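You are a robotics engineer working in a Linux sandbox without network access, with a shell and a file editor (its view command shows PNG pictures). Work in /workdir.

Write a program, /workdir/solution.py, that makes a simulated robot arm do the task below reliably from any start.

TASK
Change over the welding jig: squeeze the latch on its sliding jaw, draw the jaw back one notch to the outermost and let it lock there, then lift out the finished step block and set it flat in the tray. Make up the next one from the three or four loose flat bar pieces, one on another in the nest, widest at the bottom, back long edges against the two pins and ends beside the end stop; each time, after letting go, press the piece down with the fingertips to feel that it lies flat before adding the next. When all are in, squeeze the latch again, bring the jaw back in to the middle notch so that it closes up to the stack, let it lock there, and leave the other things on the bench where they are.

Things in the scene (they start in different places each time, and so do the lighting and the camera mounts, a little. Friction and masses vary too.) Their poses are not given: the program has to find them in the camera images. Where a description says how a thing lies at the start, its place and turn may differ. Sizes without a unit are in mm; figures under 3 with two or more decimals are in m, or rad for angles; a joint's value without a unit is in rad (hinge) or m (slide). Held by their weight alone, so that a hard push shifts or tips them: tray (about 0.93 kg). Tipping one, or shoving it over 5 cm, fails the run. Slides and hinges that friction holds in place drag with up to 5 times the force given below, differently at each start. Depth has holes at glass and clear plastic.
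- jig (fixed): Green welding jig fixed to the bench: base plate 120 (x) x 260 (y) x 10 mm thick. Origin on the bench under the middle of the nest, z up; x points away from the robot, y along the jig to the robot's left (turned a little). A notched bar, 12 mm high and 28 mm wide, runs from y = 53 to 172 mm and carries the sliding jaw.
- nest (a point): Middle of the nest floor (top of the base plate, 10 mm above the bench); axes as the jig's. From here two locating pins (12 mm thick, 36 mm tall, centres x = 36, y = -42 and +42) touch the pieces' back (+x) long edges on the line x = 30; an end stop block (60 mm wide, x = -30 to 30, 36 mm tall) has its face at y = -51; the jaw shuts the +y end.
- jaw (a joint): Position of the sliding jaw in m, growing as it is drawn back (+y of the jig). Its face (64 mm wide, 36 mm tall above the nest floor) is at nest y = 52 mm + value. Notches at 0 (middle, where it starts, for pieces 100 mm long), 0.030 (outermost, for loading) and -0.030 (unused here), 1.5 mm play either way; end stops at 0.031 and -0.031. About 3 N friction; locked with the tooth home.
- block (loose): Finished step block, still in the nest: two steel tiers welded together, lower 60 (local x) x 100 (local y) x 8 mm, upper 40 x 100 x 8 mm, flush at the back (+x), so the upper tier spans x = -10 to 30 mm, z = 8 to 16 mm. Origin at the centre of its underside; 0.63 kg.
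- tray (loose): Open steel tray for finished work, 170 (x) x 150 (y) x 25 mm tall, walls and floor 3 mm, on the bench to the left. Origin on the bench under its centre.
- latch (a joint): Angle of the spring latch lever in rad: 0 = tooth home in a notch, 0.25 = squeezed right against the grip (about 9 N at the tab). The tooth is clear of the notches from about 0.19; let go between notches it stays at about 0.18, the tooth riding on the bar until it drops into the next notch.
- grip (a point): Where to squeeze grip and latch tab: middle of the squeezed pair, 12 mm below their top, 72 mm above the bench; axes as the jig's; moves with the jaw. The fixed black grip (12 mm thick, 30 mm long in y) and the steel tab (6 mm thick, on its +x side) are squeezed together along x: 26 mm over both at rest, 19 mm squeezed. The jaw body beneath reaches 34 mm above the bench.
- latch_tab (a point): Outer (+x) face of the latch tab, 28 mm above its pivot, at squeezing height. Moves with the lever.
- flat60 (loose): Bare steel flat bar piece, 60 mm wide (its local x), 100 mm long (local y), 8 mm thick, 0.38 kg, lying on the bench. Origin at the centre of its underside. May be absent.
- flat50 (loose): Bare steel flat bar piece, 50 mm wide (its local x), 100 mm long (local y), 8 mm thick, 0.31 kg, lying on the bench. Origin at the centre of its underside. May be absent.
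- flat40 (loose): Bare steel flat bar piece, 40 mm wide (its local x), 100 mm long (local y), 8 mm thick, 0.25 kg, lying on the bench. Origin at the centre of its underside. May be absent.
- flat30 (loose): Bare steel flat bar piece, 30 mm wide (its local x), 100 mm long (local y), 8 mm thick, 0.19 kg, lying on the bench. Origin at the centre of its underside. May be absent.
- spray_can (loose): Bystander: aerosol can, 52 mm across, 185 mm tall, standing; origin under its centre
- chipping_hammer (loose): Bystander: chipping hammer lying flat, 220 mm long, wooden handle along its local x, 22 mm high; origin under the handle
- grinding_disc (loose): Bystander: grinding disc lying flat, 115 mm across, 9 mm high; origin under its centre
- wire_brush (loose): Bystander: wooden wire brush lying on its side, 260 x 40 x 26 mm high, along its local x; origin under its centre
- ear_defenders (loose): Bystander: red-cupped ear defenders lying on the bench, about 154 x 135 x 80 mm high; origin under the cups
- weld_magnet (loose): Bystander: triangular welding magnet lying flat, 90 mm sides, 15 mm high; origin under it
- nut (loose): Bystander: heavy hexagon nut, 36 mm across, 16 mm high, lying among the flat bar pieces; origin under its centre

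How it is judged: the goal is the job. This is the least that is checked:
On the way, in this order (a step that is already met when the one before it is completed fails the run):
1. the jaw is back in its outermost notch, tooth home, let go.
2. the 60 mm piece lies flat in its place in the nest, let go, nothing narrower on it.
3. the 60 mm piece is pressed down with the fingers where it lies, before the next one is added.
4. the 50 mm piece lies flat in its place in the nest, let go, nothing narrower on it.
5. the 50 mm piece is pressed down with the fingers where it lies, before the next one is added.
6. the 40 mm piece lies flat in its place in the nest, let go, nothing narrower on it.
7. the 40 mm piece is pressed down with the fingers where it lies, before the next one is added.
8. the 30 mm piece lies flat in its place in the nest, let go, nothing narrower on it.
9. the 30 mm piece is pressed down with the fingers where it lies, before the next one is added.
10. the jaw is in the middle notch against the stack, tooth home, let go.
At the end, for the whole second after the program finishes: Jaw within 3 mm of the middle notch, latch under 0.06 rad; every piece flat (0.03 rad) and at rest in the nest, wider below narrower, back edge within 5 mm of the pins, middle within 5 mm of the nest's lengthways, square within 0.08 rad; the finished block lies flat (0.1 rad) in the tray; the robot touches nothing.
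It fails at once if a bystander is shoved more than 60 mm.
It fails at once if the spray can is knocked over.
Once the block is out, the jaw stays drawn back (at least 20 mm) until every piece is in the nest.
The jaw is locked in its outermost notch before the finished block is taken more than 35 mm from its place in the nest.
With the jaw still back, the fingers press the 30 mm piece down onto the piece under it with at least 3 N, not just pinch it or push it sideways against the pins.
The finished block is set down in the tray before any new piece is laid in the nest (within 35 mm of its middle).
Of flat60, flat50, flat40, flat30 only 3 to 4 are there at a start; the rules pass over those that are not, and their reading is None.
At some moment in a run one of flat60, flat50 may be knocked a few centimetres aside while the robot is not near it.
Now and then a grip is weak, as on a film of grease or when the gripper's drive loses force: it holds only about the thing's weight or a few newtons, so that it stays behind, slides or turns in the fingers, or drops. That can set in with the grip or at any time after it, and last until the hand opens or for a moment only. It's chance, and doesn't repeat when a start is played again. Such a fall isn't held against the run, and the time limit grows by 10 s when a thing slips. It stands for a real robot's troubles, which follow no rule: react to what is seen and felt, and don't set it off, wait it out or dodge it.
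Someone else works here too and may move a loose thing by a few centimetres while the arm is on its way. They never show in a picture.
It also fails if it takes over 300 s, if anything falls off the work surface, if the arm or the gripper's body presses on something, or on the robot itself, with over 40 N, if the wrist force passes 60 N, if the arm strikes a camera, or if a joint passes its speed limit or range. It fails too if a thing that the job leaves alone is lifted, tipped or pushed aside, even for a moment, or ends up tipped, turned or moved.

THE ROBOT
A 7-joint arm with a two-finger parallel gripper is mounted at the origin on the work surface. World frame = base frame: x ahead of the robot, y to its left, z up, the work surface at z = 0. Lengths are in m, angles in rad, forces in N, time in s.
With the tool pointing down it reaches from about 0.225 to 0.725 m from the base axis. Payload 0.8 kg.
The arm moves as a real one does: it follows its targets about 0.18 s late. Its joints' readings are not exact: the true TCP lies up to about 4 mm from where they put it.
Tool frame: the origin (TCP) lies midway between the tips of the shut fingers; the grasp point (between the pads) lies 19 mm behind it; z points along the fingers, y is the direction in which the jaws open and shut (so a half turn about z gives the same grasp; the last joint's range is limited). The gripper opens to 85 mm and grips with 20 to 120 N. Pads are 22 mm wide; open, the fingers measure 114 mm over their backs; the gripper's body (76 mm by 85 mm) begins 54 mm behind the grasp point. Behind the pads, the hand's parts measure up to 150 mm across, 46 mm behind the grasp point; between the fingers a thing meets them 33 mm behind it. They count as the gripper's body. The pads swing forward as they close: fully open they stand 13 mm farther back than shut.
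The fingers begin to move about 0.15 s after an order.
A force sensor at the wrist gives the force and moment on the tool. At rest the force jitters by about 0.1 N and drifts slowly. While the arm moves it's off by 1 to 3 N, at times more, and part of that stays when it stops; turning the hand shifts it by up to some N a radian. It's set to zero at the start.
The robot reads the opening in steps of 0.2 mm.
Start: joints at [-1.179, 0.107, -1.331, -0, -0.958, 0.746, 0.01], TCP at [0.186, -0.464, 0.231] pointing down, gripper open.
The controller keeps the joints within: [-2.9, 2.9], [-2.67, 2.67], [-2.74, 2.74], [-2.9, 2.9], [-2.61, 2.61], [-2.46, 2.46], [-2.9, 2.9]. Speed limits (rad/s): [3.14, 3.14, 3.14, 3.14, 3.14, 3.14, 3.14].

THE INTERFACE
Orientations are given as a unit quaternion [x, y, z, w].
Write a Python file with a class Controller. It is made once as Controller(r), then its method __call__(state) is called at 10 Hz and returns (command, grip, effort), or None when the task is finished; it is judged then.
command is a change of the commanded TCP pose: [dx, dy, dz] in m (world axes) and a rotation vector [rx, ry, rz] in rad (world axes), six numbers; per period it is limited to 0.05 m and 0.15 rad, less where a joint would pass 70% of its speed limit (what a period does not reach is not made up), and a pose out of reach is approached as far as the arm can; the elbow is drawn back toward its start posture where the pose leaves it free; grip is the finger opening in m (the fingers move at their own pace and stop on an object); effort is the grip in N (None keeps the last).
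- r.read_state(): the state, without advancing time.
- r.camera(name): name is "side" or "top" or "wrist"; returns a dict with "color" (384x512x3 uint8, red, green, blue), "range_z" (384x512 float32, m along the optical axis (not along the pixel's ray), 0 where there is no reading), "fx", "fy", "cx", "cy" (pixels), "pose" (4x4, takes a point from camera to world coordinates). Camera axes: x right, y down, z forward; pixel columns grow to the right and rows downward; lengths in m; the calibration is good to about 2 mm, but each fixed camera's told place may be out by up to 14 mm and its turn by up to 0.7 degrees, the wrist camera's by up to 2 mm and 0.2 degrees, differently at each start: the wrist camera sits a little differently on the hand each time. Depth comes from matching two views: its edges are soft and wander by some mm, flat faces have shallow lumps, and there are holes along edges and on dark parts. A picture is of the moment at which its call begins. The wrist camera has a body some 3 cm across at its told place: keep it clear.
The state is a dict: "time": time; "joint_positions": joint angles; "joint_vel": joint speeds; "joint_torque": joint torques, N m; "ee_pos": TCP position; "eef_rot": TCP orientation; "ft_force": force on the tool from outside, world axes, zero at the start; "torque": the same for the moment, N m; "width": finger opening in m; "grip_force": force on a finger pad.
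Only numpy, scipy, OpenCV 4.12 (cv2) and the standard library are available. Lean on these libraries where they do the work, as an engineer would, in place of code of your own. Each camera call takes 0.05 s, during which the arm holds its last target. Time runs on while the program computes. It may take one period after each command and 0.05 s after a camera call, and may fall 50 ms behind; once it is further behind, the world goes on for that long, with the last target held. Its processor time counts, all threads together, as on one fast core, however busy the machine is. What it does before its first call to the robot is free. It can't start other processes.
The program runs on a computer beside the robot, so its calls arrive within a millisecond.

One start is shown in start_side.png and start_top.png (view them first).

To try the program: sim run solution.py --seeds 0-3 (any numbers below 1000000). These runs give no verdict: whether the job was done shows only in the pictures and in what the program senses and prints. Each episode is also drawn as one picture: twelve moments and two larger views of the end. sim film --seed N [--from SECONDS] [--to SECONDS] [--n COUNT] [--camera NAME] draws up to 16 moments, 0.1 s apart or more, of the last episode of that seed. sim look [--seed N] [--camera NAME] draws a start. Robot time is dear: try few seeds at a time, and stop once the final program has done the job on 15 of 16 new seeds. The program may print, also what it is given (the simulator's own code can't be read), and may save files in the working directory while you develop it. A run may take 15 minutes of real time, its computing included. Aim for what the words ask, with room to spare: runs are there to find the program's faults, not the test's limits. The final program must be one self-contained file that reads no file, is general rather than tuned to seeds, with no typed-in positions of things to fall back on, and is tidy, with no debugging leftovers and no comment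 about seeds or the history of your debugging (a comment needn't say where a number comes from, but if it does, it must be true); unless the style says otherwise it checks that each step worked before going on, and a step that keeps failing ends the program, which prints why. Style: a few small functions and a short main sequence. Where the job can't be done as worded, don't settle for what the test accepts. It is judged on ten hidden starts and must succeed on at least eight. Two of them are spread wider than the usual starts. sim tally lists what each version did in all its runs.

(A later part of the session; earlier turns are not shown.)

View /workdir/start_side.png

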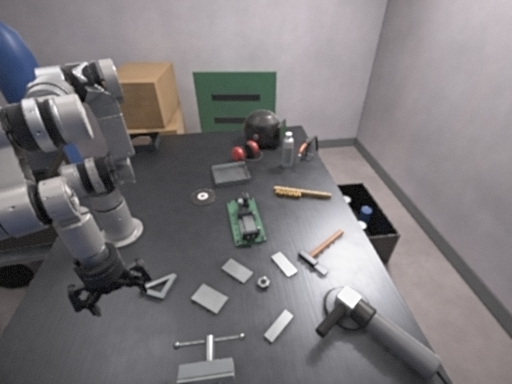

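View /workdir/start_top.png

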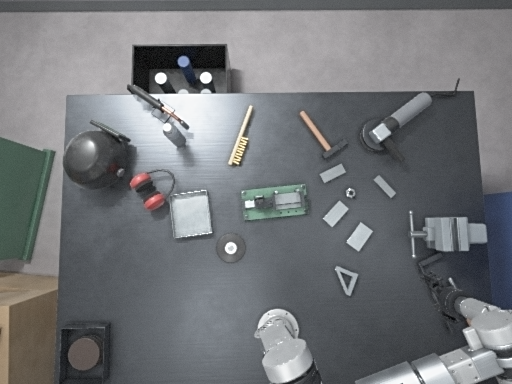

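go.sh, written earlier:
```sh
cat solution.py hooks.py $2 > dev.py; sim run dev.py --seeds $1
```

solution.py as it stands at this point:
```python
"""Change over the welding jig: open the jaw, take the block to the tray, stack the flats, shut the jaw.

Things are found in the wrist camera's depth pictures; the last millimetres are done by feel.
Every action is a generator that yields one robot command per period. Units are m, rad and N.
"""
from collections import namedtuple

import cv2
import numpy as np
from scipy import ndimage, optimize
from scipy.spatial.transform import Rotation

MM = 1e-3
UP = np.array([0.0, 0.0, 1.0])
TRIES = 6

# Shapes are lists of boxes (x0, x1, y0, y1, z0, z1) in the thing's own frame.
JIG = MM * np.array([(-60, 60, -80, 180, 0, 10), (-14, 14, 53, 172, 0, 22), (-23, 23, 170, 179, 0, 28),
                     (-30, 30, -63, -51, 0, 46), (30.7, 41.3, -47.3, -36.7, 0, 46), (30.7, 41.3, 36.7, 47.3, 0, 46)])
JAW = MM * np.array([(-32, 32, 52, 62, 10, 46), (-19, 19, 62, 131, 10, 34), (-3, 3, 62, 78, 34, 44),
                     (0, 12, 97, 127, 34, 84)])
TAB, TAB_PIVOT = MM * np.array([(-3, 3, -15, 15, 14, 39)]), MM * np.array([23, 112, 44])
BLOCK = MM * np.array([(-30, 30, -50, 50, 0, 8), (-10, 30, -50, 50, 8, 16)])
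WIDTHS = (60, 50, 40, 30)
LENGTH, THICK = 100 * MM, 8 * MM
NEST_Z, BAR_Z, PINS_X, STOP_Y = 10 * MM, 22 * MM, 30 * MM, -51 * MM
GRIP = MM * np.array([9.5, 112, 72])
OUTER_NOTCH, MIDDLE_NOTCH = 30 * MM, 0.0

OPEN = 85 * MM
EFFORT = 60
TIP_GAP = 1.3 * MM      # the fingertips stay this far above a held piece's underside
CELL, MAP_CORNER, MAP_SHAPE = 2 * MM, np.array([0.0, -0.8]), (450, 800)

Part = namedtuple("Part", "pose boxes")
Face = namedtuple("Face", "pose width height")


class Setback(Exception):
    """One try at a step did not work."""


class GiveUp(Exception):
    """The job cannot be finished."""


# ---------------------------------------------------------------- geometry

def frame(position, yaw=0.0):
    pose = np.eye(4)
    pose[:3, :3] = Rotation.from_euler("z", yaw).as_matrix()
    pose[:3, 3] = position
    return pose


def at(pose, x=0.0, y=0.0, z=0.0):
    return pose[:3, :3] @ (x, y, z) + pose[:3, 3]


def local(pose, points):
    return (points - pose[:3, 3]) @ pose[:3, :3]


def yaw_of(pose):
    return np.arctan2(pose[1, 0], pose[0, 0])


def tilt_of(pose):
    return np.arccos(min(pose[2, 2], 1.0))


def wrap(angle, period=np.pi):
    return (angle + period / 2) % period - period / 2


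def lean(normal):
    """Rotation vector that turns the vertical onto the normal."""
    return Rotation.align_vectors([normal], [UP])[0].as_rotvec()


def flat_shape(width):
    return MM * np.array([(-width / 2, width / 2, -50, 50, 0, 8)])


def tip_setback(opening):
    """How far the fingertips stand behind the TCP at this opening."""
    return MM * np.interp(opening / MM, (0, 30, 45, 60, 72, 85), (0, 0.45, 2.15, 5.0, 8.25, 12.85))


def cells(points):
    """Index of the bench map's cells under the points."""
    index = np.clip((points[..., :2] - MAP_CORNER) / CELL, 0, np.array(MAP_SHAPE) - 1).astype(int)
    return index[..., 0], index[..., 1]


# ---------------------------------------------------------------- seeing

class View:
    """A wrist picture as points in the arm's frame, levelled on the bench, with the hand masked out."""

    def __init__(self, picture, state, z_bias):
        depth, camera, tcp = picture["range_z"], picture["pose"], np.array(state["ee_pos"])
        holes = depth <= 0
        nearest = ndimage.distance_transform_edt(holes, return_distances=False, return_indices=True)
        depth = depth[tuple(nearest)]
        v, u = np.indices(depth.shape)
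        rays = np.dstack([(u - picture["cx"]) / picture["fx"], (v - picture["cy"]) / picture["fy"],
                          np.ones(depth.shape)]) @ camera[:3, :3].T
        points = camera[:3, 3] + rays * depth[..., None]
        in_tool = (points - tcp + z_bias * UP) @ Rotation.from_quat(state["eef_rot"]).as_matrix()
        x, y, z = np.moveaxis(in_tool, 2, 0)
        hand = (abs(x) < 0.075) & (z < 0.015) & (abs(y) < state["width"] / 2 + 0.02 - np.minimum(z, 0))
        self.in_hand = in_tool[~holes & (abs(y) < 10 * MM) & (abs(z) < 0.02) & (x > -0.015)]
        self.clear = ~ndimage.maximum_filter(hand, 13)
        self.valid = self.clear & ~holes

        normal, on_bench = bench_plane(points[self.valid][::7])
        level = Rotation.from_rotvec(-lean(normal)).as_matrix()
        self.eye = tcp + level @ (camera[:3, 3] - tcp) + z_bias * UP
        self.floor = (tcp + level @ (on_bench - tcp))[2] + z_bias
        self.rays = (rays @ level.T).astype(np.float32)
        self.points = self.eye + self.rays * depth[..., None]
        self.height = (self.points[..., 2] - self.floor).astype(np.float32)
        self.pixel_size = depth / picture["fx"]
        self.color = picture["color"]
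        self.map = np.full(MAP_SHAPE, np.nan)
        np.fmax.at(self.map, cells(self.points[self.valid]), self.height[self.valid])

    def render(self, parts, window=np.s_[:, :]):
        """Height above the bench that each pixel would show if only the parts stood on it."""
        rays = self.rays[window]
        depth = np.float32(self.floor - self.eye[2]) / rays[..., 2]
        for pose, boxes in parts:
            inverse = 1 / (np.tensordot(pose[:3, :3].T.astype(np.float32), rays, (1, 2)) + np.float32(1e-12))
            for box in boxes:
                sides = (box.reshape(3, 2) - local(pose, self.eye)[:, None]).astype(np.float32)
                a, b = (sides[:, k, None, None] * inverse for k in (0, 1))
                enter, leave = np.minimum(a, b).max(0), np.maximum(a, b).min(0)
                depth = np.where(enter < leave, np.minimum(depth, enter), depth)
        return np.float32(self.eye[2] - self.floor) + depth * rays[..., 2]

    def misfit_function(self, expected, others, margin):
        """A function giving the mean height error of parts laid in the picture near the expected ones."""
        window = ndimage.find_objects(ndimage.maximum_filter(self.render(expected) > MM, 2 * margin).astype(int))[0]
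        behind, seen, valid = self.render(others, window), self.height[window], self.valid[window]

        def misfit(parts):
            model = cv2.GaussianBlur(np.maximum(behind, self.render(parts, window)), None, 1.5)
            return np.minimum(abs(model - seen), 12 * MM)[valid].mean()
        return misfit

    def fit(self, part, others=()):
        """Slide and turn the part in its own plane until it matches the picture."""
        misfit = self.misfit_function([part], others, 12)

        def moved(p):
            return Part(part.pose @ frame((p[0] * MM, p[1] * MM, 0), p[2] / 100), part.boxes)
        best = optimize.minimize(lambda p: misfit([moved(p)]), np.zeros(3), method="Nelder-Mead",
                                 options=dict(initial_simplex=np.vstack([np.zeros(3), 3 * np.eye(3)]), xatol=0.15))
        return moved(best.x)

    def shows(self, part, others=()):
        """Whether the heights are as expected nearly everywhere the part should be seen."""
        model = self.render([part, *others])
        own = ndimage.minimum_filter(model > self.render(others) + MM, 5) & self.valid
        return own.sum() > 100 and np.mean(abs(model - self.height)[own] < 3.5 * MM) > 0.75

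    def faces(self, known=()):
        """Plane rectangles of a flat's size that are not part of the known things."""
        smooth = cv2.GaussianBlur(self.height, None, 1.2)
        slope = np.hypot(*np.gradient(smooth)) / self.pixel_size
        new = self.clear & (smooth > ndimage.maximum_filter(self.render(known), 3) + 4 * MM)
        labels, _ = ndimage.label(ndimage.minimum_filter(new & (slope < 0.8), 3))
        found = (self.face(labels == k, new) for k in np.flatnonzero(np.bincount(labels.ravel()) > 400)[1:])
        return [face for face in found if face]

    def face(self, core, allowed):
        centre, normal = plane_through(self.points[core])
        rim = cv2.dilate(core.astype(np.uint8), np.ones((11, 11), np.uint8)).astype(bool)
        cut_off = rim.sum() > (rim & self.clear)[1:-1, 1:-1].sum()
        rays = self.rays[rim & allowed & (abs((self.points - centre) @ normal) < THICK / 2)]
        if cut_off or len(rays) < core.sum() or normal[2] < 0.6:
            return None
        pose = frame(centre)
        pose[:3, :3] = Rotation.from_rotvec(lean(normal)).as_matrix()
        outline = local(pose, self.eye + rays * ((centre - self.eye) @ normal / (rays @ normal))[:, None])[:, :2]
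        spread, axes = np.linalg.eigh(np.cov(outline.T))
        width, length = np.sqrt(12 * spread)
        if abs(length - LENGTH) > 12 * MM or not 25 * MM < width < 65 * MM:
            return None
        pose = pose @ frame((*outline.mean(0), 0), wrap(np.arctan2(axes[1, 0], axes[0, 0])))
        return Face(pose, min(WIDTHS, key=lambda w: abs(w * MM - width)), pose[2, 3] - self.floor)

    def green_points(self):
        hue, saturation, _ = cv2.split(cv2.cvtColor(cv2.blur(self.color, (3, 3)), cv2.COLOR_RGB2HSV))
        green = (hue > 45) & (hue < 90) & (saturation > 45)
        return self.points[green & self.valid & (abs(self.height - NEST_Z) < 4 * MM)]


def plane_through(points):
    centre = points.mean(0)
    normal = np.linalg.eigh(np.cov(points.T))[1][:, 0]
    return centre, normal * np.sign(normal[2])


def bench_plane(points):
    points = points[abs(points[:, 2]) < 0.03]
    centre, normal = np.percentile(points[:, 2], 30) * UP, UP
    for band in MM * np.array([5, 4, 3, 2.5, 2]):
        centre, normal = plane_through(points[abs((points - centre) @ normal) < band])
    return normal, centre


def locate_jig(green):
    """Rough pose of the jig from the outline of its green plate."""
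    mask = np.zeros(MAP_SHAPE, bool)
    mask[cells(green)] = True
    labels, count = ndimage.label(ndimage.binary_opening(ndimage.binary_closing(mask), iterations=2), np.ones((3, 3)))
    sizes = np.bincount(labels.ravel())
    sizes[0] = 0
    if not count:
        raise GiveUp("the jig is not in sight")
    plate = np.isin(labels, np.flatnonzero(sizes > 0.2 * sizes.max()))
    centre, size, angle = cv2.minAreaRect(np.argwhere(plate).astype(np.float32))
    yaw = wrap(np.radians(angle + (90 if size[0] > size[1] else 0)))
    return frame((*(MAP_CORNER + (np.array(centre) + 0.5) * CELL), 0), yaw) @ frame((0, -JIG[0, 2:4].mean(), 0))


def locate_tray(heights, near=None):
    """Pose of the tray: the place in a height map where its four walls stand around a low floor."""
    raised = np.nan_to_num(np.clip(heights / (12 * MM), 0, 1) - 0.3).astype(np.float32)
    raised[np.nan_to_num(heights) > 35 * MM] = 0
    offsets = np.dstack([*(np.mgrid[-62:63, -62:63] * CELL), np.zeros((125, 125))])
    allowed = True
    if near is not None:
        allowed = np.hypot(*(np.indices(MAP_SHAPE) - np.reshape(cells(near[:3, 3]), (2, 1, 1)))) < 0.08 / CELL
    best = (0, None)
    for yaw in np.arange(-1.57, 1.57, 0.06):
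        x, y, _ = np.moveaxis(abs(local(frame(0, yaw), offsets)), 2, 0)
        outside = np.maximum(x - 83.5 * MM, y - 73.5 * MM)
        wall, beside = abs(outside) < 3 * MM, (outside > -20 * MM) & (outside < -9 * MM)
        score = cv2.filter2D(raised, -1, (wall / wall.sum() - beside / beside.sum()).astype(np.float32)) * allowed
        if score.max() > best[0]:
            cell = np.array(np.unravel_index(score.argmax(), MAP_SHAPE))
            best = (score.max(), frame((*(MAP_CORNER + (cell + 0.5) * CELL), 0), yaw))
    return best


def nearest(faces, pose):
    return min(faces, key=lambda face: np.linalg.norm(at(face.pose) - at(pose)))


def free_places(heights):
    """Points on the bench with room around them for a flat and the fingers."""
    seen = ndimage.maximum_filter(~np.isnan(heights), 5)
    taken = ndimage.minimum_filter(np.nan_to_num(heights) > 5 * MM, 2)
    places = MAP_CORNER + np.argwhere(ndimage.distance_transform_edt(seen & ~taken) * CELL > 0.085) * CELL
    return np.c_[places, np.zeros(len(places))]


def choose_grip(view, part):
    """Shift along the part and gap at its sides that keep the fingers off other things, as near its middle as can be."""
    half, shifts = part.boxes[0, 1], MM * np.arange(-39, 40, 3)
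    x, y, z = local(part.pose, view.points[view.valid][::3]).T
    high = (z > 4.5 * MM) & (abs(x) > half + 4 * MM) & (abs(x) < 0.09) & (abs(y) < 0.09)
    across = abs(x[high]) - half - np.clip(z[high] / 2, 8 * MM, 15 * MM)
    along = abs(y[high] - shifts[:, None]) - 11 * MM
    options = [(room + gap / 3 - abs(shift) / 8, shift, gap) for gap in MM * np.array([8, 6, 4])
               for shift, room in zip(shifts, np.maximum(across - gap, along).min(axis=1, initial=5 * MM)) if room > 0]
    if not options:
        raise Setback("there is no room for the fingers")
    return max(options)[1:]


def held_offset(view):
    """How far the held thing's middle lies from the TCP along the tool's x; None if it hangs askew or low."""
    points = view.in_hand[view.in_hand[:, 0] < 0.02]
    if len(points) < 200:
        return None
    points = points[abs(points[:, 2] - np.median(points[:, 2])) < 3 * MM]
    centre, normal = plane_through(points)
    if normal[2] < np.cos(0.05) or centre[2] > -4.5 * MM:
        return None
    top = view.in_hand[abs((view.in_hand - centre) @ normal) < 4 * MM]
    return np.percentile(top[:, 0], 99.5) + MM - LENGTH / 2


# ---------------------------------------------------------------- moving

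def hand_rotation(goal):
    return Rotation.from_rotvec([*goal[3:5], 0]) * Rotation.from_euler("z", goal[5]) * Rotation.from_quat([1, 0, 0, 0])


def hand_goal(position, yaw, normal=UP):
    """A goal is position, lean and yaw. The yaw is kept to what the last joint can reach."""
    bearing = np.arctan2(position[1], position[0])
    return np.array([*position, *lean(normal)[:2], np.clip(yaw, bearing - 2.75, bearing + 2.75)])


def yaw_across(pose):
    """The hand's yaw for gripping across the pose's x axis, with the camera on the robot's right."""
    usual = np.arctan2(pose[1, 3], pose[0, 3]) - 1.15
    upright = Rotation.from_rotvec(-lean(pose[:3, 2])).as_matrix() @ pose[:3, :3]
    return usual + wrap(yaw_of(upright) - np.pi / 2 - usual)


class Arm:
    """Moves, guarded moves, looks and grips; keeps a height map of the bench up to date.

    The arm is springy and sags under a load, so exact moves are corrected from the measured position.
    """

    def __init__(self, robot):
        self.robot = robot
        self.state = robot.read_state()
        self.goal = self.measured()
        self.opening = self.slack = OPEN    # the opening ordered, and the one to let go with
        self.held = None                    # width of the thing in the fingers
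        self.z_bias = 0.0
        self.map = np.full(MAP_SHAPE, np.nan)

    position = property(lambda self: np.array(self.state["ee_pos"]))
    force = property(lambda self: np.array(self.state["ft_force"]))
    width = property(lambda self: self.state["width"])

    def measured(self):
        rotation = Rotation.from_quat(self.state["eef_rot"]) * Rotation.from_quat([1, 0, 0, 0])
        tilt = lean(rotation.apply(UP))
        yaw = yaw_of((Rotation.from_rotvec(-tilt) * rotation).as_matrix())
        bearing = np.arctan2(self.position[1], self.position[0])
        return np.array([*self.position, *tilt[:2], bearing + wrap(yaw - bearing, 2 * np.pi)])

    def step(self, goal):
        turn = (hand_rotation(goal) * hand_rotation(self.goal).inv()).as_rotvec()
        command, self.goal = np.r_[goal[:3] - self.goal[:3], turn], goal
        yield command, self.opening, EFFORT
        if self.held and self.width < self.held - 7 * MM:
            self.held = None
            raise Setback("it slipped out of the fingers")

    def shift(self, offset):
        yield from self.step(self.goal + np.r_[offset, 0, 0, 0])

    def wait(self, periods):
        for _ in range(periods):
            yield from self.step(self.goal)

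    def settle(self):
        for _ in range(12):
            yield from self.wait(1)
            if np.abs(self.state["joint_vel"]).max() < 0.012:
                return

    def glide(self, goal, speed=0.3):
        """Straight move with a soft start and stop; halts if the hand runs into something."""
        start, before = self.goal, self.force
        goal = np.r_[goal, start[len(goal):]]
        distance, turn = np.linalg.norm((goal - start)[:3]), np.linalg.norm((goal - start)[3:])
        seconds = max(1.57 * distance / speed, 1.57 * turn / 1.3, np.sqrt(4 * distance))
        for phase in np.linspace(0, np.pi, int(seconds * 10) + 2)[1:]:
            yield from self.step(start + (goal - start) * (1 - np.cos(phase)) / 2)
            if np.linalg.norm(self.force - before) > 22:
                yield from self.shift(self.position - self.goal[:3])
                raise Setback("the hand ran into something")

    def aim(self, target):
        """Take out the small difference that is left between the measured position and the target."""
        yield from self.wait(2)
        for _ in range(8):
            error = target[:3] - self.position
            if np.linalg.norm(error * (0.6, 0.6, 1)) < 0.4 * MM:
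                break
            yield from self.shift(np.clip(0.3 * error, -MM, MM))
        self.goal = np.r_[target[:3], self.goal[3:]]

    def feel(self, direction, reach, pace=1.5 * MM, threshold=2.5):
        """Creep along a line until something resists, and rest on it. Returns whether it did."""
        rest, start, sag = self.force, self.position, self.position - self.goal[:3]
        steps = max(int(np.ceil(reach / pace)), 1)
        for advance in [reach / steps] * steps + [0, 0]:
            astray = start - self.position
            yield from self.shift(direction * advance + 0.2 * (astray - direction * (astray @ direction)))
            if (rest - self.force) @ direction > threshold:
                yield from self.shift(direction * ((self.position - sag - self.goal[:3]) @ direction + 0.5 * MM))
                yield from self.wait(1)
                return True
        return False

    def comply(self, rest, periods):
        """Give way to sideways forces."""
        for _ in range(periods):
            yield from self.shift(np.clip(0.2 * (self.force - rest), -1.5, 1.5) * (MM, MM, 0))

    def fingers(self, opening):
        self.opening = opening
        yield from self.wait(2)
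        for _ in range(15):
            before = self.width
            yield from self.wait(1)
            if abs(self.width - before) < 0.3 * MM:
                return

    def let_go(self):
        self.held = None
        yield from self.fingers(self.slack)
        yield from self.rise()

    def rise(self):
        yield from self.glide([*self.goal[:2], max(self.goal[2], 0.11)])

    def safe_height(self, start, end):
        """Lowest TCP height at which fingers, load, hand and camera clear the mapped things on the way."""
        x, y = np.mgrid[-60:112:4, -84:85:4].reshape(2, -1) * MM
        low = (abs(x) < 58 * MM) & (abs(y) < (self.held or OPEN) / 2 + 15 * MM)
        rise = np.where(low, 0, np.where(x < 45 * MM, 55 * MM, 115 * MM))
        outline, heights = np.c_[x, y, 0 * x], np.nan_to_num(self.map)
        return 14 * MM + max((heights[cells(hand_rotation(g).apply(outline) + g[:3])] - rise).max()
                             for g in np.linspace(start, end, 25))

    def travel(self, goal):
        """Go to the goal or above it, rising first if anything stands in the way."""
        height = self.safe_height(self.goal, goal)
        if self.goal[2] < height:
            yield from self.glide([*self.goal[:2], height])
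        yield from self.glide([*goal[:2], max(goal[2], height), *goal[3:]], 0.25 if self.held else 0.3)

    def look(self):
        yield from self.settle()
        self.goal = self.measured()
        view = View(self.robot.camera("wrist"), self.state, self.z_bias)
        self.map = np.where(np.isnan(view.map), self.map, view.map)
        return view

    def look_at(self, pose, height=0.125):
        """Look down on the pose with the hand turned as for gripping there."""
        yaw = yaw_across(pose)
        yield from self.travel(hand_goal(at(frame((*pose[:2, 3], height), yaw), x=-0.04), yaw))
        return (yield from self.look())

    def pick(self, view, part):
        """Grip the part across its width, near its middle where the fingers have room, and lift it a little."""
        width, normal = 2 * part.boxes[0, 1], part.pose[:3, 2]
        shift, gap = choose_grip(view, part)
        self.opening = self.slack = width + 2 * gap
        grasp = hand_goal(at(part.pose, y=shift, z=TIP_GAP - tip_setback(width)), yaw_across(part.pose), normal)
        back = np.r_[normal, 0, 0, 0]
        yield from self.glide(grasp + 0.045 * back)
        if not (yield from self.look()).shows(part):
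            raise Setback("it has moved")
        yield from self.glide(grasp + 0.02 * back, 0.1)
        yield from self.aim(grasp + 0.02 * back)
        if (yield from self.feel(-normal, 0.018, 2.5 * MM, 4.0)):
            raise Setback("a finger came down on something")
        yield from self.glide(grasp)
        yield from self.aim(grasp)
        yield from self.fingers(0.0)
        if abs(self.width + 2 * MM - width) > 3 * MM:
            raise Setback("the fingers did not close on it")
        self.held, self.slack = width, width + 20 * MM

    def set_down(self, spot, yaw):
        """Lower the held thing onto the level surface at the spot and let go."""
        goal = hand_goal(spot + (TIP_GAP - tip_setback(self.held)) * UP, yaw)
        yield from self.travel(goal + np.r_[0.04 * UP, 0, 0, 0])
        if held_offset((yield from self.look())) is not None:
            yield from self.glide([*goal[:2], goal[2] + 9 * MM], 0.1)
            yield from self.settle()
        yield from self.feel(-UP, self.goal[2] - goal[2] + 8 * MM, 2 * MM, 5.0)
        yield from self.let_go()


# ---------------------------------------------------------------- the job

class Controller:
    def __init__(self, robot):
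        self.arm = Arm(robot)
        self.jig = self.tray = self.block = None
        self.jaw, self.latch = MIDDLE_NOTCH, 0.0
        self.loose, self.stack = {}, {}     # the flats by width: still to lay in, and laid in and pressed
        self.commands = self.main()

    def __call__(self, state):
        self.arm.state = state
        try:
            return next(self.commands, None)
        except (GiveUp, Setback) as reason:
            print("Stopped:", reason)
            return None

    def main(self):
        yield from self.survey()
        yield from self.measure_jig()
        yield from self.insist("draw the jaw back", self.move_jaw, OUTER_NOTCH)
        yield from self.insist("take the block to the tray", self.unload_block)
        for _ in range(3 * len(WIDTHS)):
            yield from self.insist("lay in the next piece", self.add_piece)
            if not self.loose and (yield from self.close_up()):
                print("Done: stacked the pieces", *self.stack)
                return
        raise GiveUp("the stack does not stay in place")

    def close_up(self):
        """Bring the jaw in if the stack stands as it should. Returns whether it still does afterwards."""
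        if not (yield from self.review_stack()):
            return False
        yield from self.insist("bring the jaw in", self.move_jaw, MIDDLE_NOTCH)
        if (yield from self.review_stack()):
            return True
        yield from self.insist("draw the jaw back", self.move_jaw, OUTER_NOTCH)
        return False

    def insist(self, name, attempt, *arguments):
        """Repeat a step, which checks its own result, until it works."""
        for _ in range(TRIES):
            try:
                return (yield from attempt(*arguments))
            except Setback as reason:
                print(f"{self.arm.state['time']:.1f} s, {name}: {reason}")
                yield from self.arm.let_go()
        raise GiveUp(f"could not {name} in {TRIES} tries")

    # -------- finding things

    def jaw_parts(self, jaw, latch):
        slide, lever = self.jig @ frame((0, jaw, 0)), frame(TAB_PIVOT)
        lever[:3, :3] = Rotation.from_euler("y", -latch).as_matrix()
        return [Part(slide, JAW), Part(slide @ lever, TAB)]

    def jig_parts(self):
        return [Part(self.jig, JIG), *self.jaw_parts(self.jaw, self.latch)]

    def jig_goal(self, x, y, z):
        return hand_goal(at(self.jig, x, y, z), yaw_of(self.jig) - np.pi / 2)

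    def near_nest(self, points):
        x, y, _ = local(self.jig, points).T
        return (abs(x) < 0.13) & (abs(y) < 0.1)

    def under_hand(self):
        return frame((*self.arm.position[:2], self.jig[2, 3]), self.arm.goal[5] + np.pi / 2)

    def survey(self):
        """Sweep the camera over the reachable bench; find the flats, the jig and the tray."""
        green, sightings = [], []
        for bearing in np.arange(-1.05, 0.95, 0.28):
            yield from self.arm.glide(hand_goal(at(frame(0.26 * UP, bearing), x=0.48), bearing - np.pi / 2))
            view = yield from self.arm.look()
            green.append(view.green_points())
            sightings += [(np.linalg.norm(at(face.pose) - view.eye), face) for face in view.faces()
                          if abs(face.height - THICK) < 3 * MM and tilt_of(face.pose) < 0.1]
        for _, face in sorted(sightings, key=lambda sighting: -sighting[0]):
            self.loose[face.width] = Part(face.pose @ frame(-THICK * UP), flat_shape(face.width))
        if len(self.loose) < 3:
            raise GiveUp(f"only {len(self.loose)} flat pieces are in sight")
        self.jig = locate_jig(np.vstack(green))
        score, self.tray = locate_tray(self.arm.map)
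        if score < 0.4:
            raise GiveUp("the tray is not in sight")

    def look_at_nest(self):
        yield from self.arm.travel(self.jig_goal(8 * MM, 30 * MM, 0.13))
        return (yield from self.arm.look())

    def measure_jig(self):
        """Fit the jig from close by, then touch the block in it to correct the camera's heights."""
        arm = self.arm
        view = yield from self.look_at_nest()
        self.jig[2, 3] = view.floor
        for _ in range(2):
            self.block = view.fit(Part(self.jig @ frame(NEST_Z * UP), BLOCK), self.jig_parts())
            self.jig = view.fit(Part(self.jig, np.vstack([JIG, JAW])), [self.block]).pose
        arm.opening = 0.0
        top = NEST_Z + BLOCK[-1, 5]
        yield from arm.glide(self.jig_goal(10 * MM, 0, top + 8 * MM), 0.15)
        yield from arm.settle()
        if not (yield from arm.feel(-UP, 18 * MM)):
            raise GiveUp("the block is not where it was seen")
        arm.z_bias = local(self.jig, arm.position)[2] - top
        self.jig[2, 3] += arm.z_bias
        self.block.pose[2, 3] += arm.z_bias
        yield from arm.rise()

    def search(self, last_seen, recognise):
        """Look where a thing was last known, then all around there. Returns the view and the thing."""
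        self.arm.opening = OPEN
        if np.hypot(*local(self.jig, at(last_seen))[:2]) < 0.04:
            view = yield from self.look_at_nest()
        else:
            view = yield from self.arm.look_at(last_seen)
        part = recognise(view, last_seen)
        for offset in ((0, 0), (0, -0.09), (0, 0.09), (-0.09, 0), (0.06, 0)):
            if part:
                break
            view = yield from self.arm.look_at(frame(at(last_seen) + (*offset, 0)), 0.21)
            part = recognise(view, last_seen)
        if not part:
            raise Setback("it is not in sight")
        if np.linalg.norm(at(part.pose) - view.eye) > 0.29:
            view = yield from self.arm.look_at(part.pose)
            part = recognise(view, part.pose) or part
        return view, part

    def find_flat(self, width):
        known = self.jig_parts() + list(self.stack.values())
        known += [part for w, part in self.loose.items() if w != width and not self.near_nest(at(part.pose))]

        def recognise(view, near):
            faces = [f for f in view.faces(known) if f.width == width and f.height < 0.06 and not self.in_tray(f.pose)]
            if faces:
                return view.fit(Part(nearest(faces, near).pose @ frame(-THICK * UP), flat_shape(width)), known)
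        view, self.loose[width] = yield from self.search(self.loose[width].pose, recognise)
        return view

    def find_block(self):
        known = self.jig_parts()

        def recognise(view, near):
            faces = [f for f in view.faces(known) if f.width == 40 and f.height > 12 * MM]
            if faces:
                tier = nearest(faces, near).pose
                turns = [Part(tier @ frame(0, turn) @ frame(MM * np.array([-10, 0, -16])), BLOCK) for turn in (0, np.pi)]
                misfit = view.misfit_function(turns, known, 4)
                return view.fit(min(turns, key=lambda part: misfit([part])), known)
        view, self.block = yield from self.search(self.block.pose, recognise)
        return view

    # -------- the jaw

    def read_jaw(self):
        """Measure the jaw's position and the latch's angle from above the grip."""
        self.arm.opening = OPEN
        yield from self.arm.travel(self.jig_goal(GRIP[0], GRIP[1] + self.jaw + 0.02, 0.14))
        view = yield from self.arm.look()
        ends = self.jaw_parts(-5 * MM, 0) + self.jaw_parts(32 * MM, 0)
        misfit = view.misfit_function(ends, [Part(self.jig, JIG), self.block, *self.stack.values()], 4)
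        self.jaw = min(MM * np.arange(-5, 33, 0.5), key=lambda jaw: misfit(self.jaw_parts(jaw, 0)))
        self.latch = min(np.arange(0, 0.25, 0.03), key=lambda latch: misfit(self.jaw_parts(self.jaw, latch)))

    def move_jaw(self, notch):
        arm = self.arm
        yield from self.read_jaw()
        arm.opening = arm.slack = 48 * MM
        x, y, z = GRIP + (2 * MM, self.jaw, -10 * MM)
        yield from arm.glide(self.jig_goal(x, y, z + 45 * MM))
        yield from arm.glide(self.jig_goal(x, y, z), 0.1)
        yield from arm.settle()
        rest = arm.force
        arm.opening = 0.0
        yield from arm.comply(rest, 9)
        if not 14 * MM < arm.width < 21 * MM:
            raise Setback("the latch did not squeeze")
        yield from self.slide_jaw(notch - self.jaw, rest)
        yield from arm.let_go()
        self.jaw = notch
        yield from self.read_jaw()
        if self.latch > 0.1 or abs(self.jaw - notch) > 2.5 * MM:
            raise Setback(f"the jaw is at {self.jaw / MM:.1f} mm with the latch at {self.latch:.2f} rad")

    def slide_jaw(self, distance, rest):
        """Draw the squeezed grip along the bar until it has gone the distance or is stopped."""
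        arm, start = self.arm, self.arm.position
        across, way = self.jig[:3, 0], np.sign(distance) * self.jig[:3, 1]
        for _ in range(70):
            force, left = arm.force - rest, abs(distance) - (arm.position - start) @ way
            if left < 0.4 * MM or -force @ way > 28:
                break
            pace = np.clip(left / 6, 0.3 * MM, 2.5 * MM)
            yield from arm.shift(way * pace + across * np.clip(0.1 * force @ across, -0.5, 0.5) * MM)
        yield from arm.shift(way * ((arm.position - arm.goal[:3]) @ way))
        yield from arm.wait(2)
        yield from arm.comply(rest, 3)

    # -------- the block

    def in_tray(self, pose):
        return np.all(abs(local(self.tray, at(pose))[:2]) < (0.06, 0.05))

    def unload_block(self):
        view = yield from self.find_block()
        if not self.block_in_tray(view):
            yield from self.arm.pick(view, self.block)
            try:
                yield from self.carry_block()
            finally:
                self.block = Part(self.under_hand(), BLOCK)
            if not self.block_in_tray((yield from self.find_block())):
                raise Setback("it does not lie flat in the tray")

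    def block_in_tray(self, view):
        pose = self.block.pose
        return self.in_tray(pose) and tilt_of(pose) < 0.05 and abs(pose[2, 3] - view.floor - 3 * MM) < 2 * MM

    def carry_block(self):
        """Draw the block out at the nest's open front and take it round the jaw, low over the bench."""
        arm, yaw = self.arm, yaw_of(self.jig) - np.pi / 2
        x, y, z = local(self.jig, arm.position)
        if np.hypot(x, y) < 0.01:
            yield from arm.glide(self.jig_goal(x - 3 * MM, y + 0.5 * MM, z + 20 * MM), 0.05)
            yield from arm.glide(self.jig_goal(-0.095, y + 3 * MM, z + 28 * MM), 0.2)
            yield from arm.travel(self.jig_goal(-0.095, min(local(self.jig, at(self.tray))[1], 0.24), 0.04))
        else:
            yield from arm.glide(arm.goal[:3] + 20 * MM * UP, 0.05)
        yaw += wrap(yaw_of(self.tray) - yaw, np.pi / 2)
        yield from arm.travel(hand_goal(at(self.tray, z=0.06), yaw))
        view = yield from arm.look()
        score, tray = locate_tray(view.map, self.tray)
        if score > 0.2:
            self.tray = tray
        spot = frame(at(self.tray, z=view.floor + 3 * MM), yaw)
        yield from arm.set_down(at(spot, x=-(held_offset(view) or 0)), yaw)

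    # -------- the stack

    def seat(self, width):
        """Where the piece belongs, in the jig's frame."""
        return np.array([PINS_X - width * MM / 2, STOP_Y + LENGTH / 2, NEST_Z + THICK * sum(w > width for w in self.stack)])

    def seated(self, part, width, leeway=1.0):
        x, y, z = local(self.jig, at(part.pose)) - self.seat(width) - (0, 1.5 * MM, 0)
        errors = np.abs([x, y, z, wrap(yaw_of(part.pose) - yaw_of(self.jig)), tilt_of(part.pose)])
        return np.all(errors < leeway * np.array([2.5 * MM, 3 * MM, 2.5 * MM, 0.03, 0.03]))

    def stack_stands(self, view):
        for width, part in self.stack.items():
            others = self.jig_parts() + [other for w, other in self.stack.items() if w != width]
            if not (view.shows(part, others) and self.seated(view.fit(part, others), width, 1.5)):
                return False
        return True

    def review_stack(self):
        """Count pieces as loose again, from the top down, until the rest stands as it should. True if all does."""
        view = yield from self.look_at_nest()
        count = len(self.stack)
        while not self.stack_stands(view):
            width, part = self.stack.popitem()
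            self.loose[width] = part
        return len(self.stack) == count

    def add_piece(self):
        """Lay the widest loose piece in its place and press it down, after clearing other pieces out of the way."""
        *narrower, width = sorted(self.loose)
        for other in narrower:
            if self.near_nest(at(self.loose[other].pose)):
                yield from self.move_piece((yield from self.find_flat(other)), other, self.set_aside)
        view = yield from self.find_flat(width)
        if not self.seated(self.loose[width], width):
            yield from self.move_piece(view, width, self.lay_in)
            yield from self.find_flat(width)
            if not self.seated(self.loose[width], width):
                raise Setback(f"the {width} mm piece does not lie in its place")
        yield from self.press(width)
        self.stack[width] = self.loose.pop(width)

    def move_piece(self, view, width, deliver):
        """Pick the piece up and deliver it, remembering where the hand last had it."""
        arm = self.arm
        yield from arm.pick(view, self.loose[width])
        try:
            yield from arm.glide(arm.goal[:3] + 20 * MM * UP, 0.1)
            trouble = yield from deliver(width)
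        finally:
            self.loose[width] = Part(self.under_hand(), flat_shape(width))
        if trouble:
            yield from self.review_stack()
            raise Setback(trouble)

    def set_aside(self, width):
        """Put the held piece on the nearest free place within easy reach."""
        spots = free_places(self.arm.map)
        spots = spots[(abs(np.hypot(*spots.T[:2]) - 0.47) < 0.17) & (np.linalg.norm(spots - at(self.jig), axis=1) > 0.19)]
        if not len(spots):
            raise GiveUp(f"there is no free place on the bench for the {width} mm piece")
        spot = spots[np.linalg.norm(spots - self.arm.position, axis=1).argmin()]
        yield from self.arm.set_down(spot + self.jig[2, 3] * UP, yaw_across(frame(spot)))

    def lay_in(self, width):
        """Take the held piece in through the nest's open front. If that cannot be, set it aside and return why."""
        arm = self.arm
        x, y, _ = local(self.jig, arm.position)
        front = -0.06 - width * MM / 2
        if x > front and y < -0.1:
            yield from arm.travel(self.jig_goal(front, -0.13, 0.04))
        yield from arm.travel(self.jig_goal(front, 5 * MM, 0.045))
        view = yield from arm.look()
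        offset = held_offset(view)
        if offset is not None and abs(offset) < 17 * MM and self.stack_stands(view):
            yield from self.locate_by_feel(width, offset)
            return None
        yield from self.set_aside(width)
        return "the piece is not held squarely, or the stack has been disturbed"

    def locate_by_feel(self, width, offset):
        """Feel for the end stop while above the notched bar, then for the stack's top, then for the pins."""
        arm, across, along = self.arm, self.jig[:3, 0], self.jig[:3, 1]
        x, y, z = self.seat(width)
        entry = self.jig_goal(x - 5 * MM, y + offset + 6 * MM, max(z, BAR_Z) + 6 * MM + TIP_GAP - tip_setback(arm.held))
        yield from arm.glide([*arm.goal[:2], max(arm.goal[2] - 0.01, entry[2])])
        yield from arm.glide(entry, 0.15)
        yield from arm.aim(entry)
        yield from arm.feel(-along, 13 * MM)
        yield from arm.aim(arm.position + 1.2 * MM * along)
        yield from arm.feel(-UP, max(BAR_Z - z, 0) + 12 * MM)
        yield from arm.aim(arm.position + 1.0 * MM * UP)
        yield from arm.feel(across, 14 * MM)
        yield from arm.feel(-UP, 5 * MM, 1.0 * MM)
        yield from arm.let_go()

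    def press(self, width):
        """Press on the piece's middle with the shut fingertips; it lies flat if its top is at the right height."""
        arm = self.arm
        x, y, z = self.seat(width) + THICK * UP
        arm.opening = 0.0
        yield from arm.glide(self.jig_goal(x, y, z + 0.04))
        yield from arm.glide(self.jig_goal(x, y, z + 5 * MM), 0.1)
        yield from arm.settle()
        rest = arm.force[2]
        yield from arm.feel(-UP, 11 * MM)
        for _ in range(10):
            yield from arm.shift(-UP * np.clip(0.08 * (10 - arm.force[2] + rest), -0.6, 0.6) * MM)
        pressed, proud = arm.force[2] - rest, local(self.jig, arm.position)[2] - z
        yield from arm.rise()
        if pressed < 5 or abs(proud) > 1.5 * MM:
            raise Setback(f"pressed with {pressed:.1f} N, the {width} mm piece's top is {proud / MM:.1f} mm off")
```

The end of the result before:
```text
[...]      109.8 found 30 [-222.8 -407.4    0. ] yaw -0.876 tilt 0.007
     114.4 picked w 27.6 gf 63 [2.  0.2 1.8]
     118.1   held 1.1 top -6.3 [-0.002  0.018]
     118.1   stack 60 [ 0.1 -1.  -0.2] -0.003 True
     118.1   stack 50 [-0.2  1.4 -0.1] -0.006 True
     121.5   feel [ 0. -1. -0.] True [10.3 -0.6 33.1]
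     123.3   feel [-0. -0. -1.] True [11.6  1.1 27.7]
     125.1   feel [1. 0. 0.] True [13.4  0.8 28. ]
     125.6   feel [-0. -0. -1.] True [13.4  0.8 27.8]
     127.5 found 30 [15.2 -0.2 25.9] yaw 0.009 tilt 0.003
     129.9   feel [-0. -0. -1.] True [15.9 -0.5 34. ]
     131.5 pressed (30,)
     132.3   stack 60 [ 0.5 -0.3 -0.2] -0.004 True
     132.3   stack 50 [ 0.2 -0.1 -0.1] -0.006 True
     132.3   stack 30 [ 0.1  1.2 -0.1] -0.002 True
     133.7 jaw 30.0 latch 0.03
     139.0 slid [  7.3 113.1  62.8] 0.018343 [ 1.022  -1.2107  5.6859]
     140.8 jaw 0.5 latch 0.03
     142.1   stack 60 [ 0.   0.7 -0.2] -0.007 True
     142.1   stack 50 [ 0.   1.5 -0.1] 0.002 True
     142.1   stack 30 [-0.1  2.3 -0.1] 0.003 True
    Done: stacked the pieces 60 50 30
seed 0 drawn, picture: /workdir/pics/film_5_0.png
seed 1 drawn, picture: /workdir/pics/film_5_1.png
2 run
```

View /workdir/pics/film_5_1.png

```bash
cd /workdir; python3 - <<'E'
s=open('solution.py').read()
def rep(a,b):
    global s
    assert s.count(a)==1,a
    s=s.replace(a,b)
rep("""        self.in_hand = in_tool[~holes & (abs(y) < 10 * MM) & (abs(z) < 0.02) & (x > -0.015)]
""","""        between_pads = ~holes & (abs(y) < 7 * MM) & (abs(z) < 0.025) & (x > -0.015)
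        self.in_hand = in_tool[between_pads] + tip_setback(state["width"]) * UP     # z = 0 at the fingertips
""")
rep("centre[2] > -4.5 * MM","centre[2] > -3.5 * MM")
open('solution.py','w').write(s)
E
bash go.sh 2-5 > log; grep -v "feel\|  stack.*True" log
```

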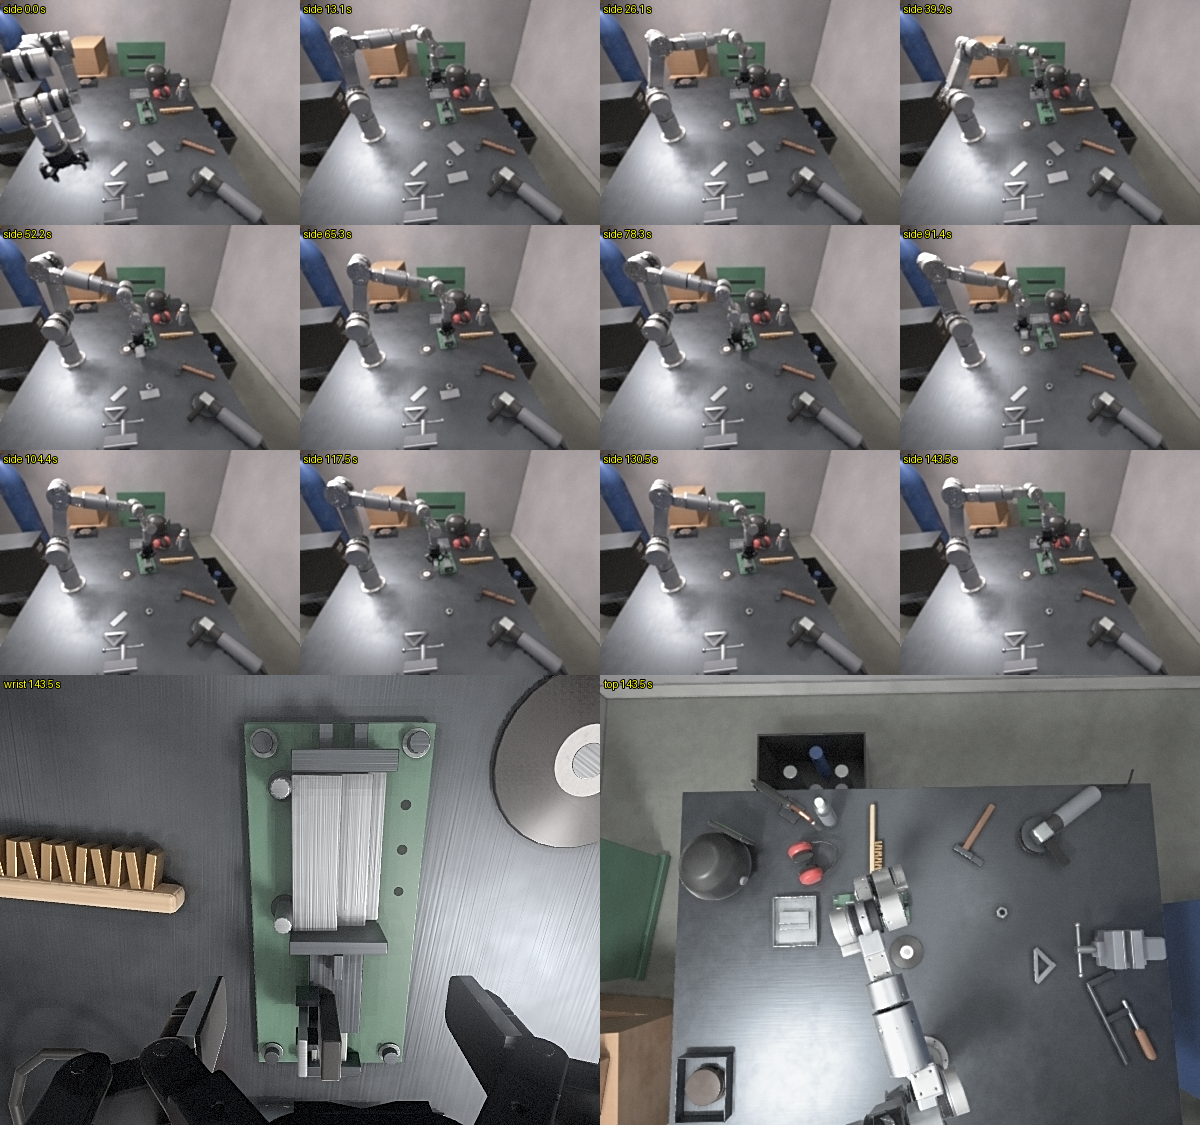

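```text
seed 2: ran (148.47 s, 3.17 s of it while the program computed)
  peaks (forces smoothed over 0.04 s; joint_speed as a share of its limit): {'wrist_N': 14.24, 'joint_speed': 0.43}; upsets: ['flat60 was moved 19 mm at 15.5 s', 'flat50 knocked at 62.3 s']
  printed:
    ID 0401f856
      11.0 tray score 0.62 [0.427 0.325 0.   ] -0.19 cpu 0.69
      11.0 survey {50: array([ 0.3934, -0.2683]), 40: array([ 0.3476, -0.4152]), 30: array([ 0.5477, -0.3716]), 60: array([ 0.5937, -0.1734])} jig [ 0.4642 -0.0912  0.    ] -0.237 tray [0.427 0.325 0.   ] -0.19
      18.0 jig [ 0.467  -0.0873 -0.0007] -0.231 bias 1.57
      19.2 jaw -0.5 latch 0.03
      24.6 slid [  8.6 143.3  62.9] 0.018343 [-1.1217 -1.4852  5.3979]
      26.4 jaw 30.0 latch 0.03
      27.7 found 60 [-1.1  0.3  9.9] yaw -0.004 tilt 0.003
      32.4 picked w 57.9 gf 72 [ 1.1 -0.1 -2.2]
      36.8 tray score 0.44 [0.427 0.325 0.   ] -0.19 cpu 0.68
      36.8   held 0.8 top -14.0 [-0.001  0.005]
      38.3   held 1.0 top -13.9 [-0.001  0.009]
      42.2 found 60 [-132.2  394.6    2.9] yaw 0.043 tilt 0.002
      45.4 found 60 [160.3 -57.2  -0.3] yaw 0.430 tilt 0.001
      50.5 picked w 57.7 gf 68 [ 1.6 -1.2 -2.3]
      53.5   held -0.4 top -6.1 [-0.008  0.007]
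      63.4 found 60 [-0.1 -1.   9.8] yaw 0.002 tilt 0.002
      67.6 pressed (60,)
      68.8 found 50 [ -63.2 -164.4    0. ] yaw -0.271 tilt 0.001
      73.4 picked w 47.7 gf 66 [ 1.4 -0.1 -0.8]
      75.8   held 0.9 top -6.5 [-0.004  0.021]
      85.5 found 50 [ 5.1 -0.7 18. ] yaw -0.007 tilt 0.001
      89.6 pressed (50,)
      92.0 found 40 [ -39.4 -347.2   -0.1] yaw 1.528 tilt 0.002
      96.5 picked w 37.6 gf 64 [-0.8 -1.1  0.9]
     100.6   held 1.9 top -6.2 [0.008 0.019]
     108.8 found 40 [ 9.5 -0.  26. ] yaw 0.005 tilt 0.001
     112.9 pressed (40,)
     114.7 found 30 [ 143.  -255.5   -0.2] yaw 0.473 tilt 0.004
     119.9 picked w 27.8 gf 63 [-0.2 -0.2  0.9]
     123.5   held 0.4 top -6.9 [-0.005  0.016]
     132.4 found 30 [14.8  0.8 33.9] yaw -0.000 tilt 0.002
     136.4 pressed (30,)
     138.6 jaw 30.5 latch 0.03
     143.9 slid [  8.9 112.6  62.7] 0.018343 [ 1.5196 -1.2096  5.1271]
     145.7 jaw 0.0 latch 0.03
    Done: stacked the pieces 60 50 40 30
seed 3: ran (137.98 s, 2.88 s of it while the program computed)
  peaks (forces smoothed over 0.04 s; joint_speed as a share of its limit): {'wrist_N': 11.49, 'joint_speed': 0.52}; upsets: ['flat60 knocked at 41.7 s', 'flat60 was moved 25 mm at 53.3 s']
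  printed:
    ID 03661e9e
      11.0 tray score 0.66 [0.459 0.435 0.   ] -0.01 cpu 0.68
      11.0 survey {40: array([ 0.6108, -0.2916]), 60: array([ 0.4955, -0.4265]), 30: array([ 0.4941, -0.2469])} jig [ 0.6359 -0.0614  0.    ] -0.036 tray [0.459 0.435 0.   ] -0.01
      18.6 jig [ 0.6377 -0.0767 -0.0007] -0.058 bias -0.09
      19.8 jaw -0.5 latch 0.03
      24.5 slid [  8.3 143.8  63. ] 0.018343 [-0.3085 -4.5892  5.551 ]
      26.3 jaw 30.5 latch 0.03
      27.6 found 60 [-1.4 -0.5  9.9] yaw -0.001 tilt 0.002
      32.4 picked w 58.1 gf 71 [ 1.  -0.3 -3.1]
    33.0 s, take the block to the tray: it slipped out of the fingers
      35.0 found 60 [-13.9   0.    9.9] yaw -0.001 tilt 0.001
      39.8 picked w 58.1 gf 71 [ 1.  -0.5 -3.3]
      44.6 tray score 0.43 [0.457 0.435 0.   ] -0.01 cpu 0.69
      44.6   held 1.3 top -14.6 [-0.001  0.001]
      46.0   held 1.3 top -14.7 [ 0.    -0.001]
      50.0 found 60 [-209.2  502.     2.8] yaw 0.050 tilt 0.003
      60.0 found 60 [-176.7 -341.2    0. ] yaw -1.518 tilt 0.001
      64.8 picked w 57.7 gf 70 [ 1.   1.5 -3. ]
      68.1   held 1.6 top -6.5 [ 0.003 -0.004]
      77.9 found 60 [-0.1 -0.9 10. ] yaw 0.001 tilt 0.002
      82.1 pressed (60,)
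      83.7 found 40 [ -13.5 -213.2   -0. ] yaw 0.884 tilt 0.001
      88.3 picked w 37.8 gf 64 [ 0.2  0.2 -0.5]
      91.4   held 1.7 top -7.0 [-0.004 -0.014]
     101.3 found 40 [10.1 -0.  17.9] yaw -0.001 tilt 0.001
     105.4 pressed (40,)
     107.1 found 30 [-133.1 -176.7   -0. ] yaw 0.502 tilt 0.000
     111.3 picked w 27.6 gf 63 [0.2 0.2 2. ]
     113.6   held 0.8 top -5.4 [-0.006 -0.006]
     122.5 found 30 [15.3  0.1 25.9] yaw -0.001 tilt 0.002
     126.6 pressed (30,)
     128.7 jaw 30.5 latch 0.03
     133.5 slid [  8.6 112.2  62.8] 0.018343 [2.0038 0.0385 5.876 ]
     135.3 jaw -1.5 latch 0.03
    Done: stacked the pieces 60 40 30
seed 4: ran (151.08 s, 3.08 s of it while the program computed)
  peaks (forces smoothed over 0.04 s; joint_speed as a share of its limit): {'wrist_N': 12.36, 'joint_speed': 0.51}
  printed:
    ID 04565311
      11.0 tray score 0.65 [0.395 0.333 0.   ] 0.11 cpu 0.67
      11.0 survey {40: array([ 0.4071, -0.1372]), 50: array([ 0.6155, -0.1073]), 30: array([ 0.5002, -0.3696]), 60: array([ 0.502, -0.25 ])} jig [0.4631 0.0471 0.    ] 0.061 tray [0.395 0.333 0.   ] 0.11
      17.2 jig [ 0.4627  0.0511 -0.0006] 0.062 bias 2.95
      18.4 jaw -0.5 latch 0.03
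      23.6 slid [  8.8 143.2  62.9] 0.018343 [-0.6344 -1.8411  5.2623]
      25.4 jaw 30.0 latch 0.03
      26.7 found 60 [-1.1 -0.5 10. ] yaw 0.000 tilt 0.001
      31.3 picked w 57.9 gf 71 [ 0.9 -0.1 -2.3]
      35.6 tray score 0.42 [0.395 0.331 0.   ] 0.11 cpu 0.73
      35.6   held 1.0 top -13.9 [ 0.004 -0.003]
      37.1   held 0.9 top -13.9 [0.003 0.008]
      41.0 found 60 [-48.  286.2   2.9] yaw 0.051 tilt 0.005
      44.8 found 60 [  21.  -301.9   -0. ] yaw -1.516 tilt 0.002
      49.6 picked w 57.7 gf 70 [ 1.   1.3 -3.2]
      53.5   held 0.9 top -7.0 [0.005 0.001]
      63.9 found 60 [ 0.1 -0.8 10.1] yaw 0.001 tilt 0.001
      68.1 pressed (60,)
      69.6 found 50 [ 143.4 -164.4   -0.1] yaw -0.323 tilt 0.002
      74.5 picked w 47.7 gf 67 [ 1.2  0.3 -1.2]
      78.0   held 1.2 top -6.9 [0.002 0.007]
      87.3 found 50 [ 5.   0.7 18. ] yaw -0.006 tilt 0.002
      91.4 pressed (50,)
      93.8 found 40 [ -68.2 -183.7   -0. ] yaw 1.518 tilt 0.004
      98.5 picked w 37.8 gf 65 [0.6 1.2 0.1]
     102.3   held 1.5 top -6.8 [-0.013 -0.005]
     111.1 found 40 [10.  -0.8 26. ] yaw 0.003 tilt 0.003
     115.2 pressed (40,)
     117.5 found 30 [  13.3 -420.4   -0.2] yaw -0.836 tilt 0.006
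     122.3 picked w 27.8 gf 63 [ 0.8 -0.2  1.1]
     126.4   held 1.0 top -6.8 [-0.003 -0.002]
     135.2 found 30 [14.8  0.6 33.9] yaw 0.005 tilt 0.001
     139.2 pressed (30,)
     141.4 jaw 30.0 latch 0.03
     146.5 slid [  8.9 112.8  62.7] 0.018343 [ 1.6668 -1.096   5.6593]
     148.3 jaw 0.0 latch 0.03
    Done: stacked the pieces 60 50 40 30
seed 5: ran (152.18 s, 3.08 s of it while the program computed)
  peaks (forces smoothed over 0.04 s; joint_speed as a share of its limit): {'wrist_N': 14.56, 'joint_speed': 0.43}; upsets: ['flat50 knocked at 61.9 s']
  printed:
    ID 03b50db6
      10.9 tray score 0.61 [0.411 0.291 0.   ] -0.07 cpu 0.68
      10.9 survey {50: array([ 0.4107, -0.3195]), 30: array([ 0.4233, -0.08  ]), 60: array([ 0.4938, -0.4751]), 40: array([ 0.5266, -0.2222])} jig [0.5727 0.0965 0.    ] -0.197 tray [0.411 0.291 0.   ] -0.07
      17.5 jig [ 0.5741  0.1    -0.0007] -0.189 bias 0.75
      18.7 jaw 0.0 latch 0.03
      24.1 slid [  8.8 143.1  62.9] 0.018343 [ 0.0036 -1.9451  4.9039]
      25.9 jaw 30.0 latch 0.06
      27.2 found 60 [-1.3 -1.5  9.9] yaw -0.005 tilt 0.002
      31.9 picked w 58.1 gf 72 [ 1.3  0.2 -3.2]
      35.7 tray score 0.41 [0.411 0.293 0.   ] -0.07 cpu 0.70
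      35.7   held -0.1 top -14.2 [0.005 0.001]
      37.1   held 0.1 top -14.2 [ 0.004 -0.005]
      40.9 found 60 [-196.5  161.2    2.8] yaw 0.127 tilt 0.005
      45.4 found 60 [  32.2 -580.3   -0.1] yaw 0.234 tilt 0.003
      50.6 picked w 57.7 gf 70 [ 0.7  3.  -3.8]
      55.6   held 4.7 top -6.8 [-0.007  0.001]
      66.1 found 60 [ 0.2 -1.6 10. ] yaw 0.006 tilt 0.002
      70.3 pressed (60,)
      72.8 found 50 [ -58.5 -472.1    0. ] yaw -0.019 tilt 0.003
      77.2 picked w 47.7 gf 67 [ 0.5 -0.3 -0.9]
      81.4   held 1.0 top -5.7 [-0.003 -0.001]
      91.2 found 50 [ 5.3  0.9 17.9] yaw -0.004 tilt 0.001
      95.3 pressed (50,)
      97.4 found 40 [  16.4 -324.2   -0.1] yaw 0.778 tilt 0.003
     101.8 picked w 37.6 gf 64 [ 0.8 -0.3  1.3]
     105.2   held 0.2 top -4.9 [-0.008 -0.005]
     114.6 found 40 [ 9.8 -0.1 25.8] yaw -0.016 tilt 0.002
     118.7 pressed (40,)
     120.2 found 30 [-114.7 -204.    -0. ] yaw -0.572 tilt 0.002
     124.7 picked w 27.6 gf 63 [0.5 0.5 1.4]
     127.2   held 1.0 top -5.7 [ 0.002 -0.001]
     136.1 found 30 [15.   0.9 33.7] yaw -0.001 tilt 0.007
     140.1 pressed (30,)
     142.3 jaw 30.0 latch 0.03
     147.6 slid [  9.  113.3  62.7] 0.018343 [-0.5095 -1.0444  4.6504]
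     149.4 jaw 0.0 latch 0.03
    Done: stacked the pieces 60 50 40 30
seed 2 drawn, picture: /workdir/pics/film_9_2.png
seed 3 drawn, picture: /workdir/pics/film_9_3.png
seed 4 drawn, picture: /workdir/pics/film_9_4.png
seed 5 drawn, picture: /workdir/pics/film_9_5.png
4 run
```

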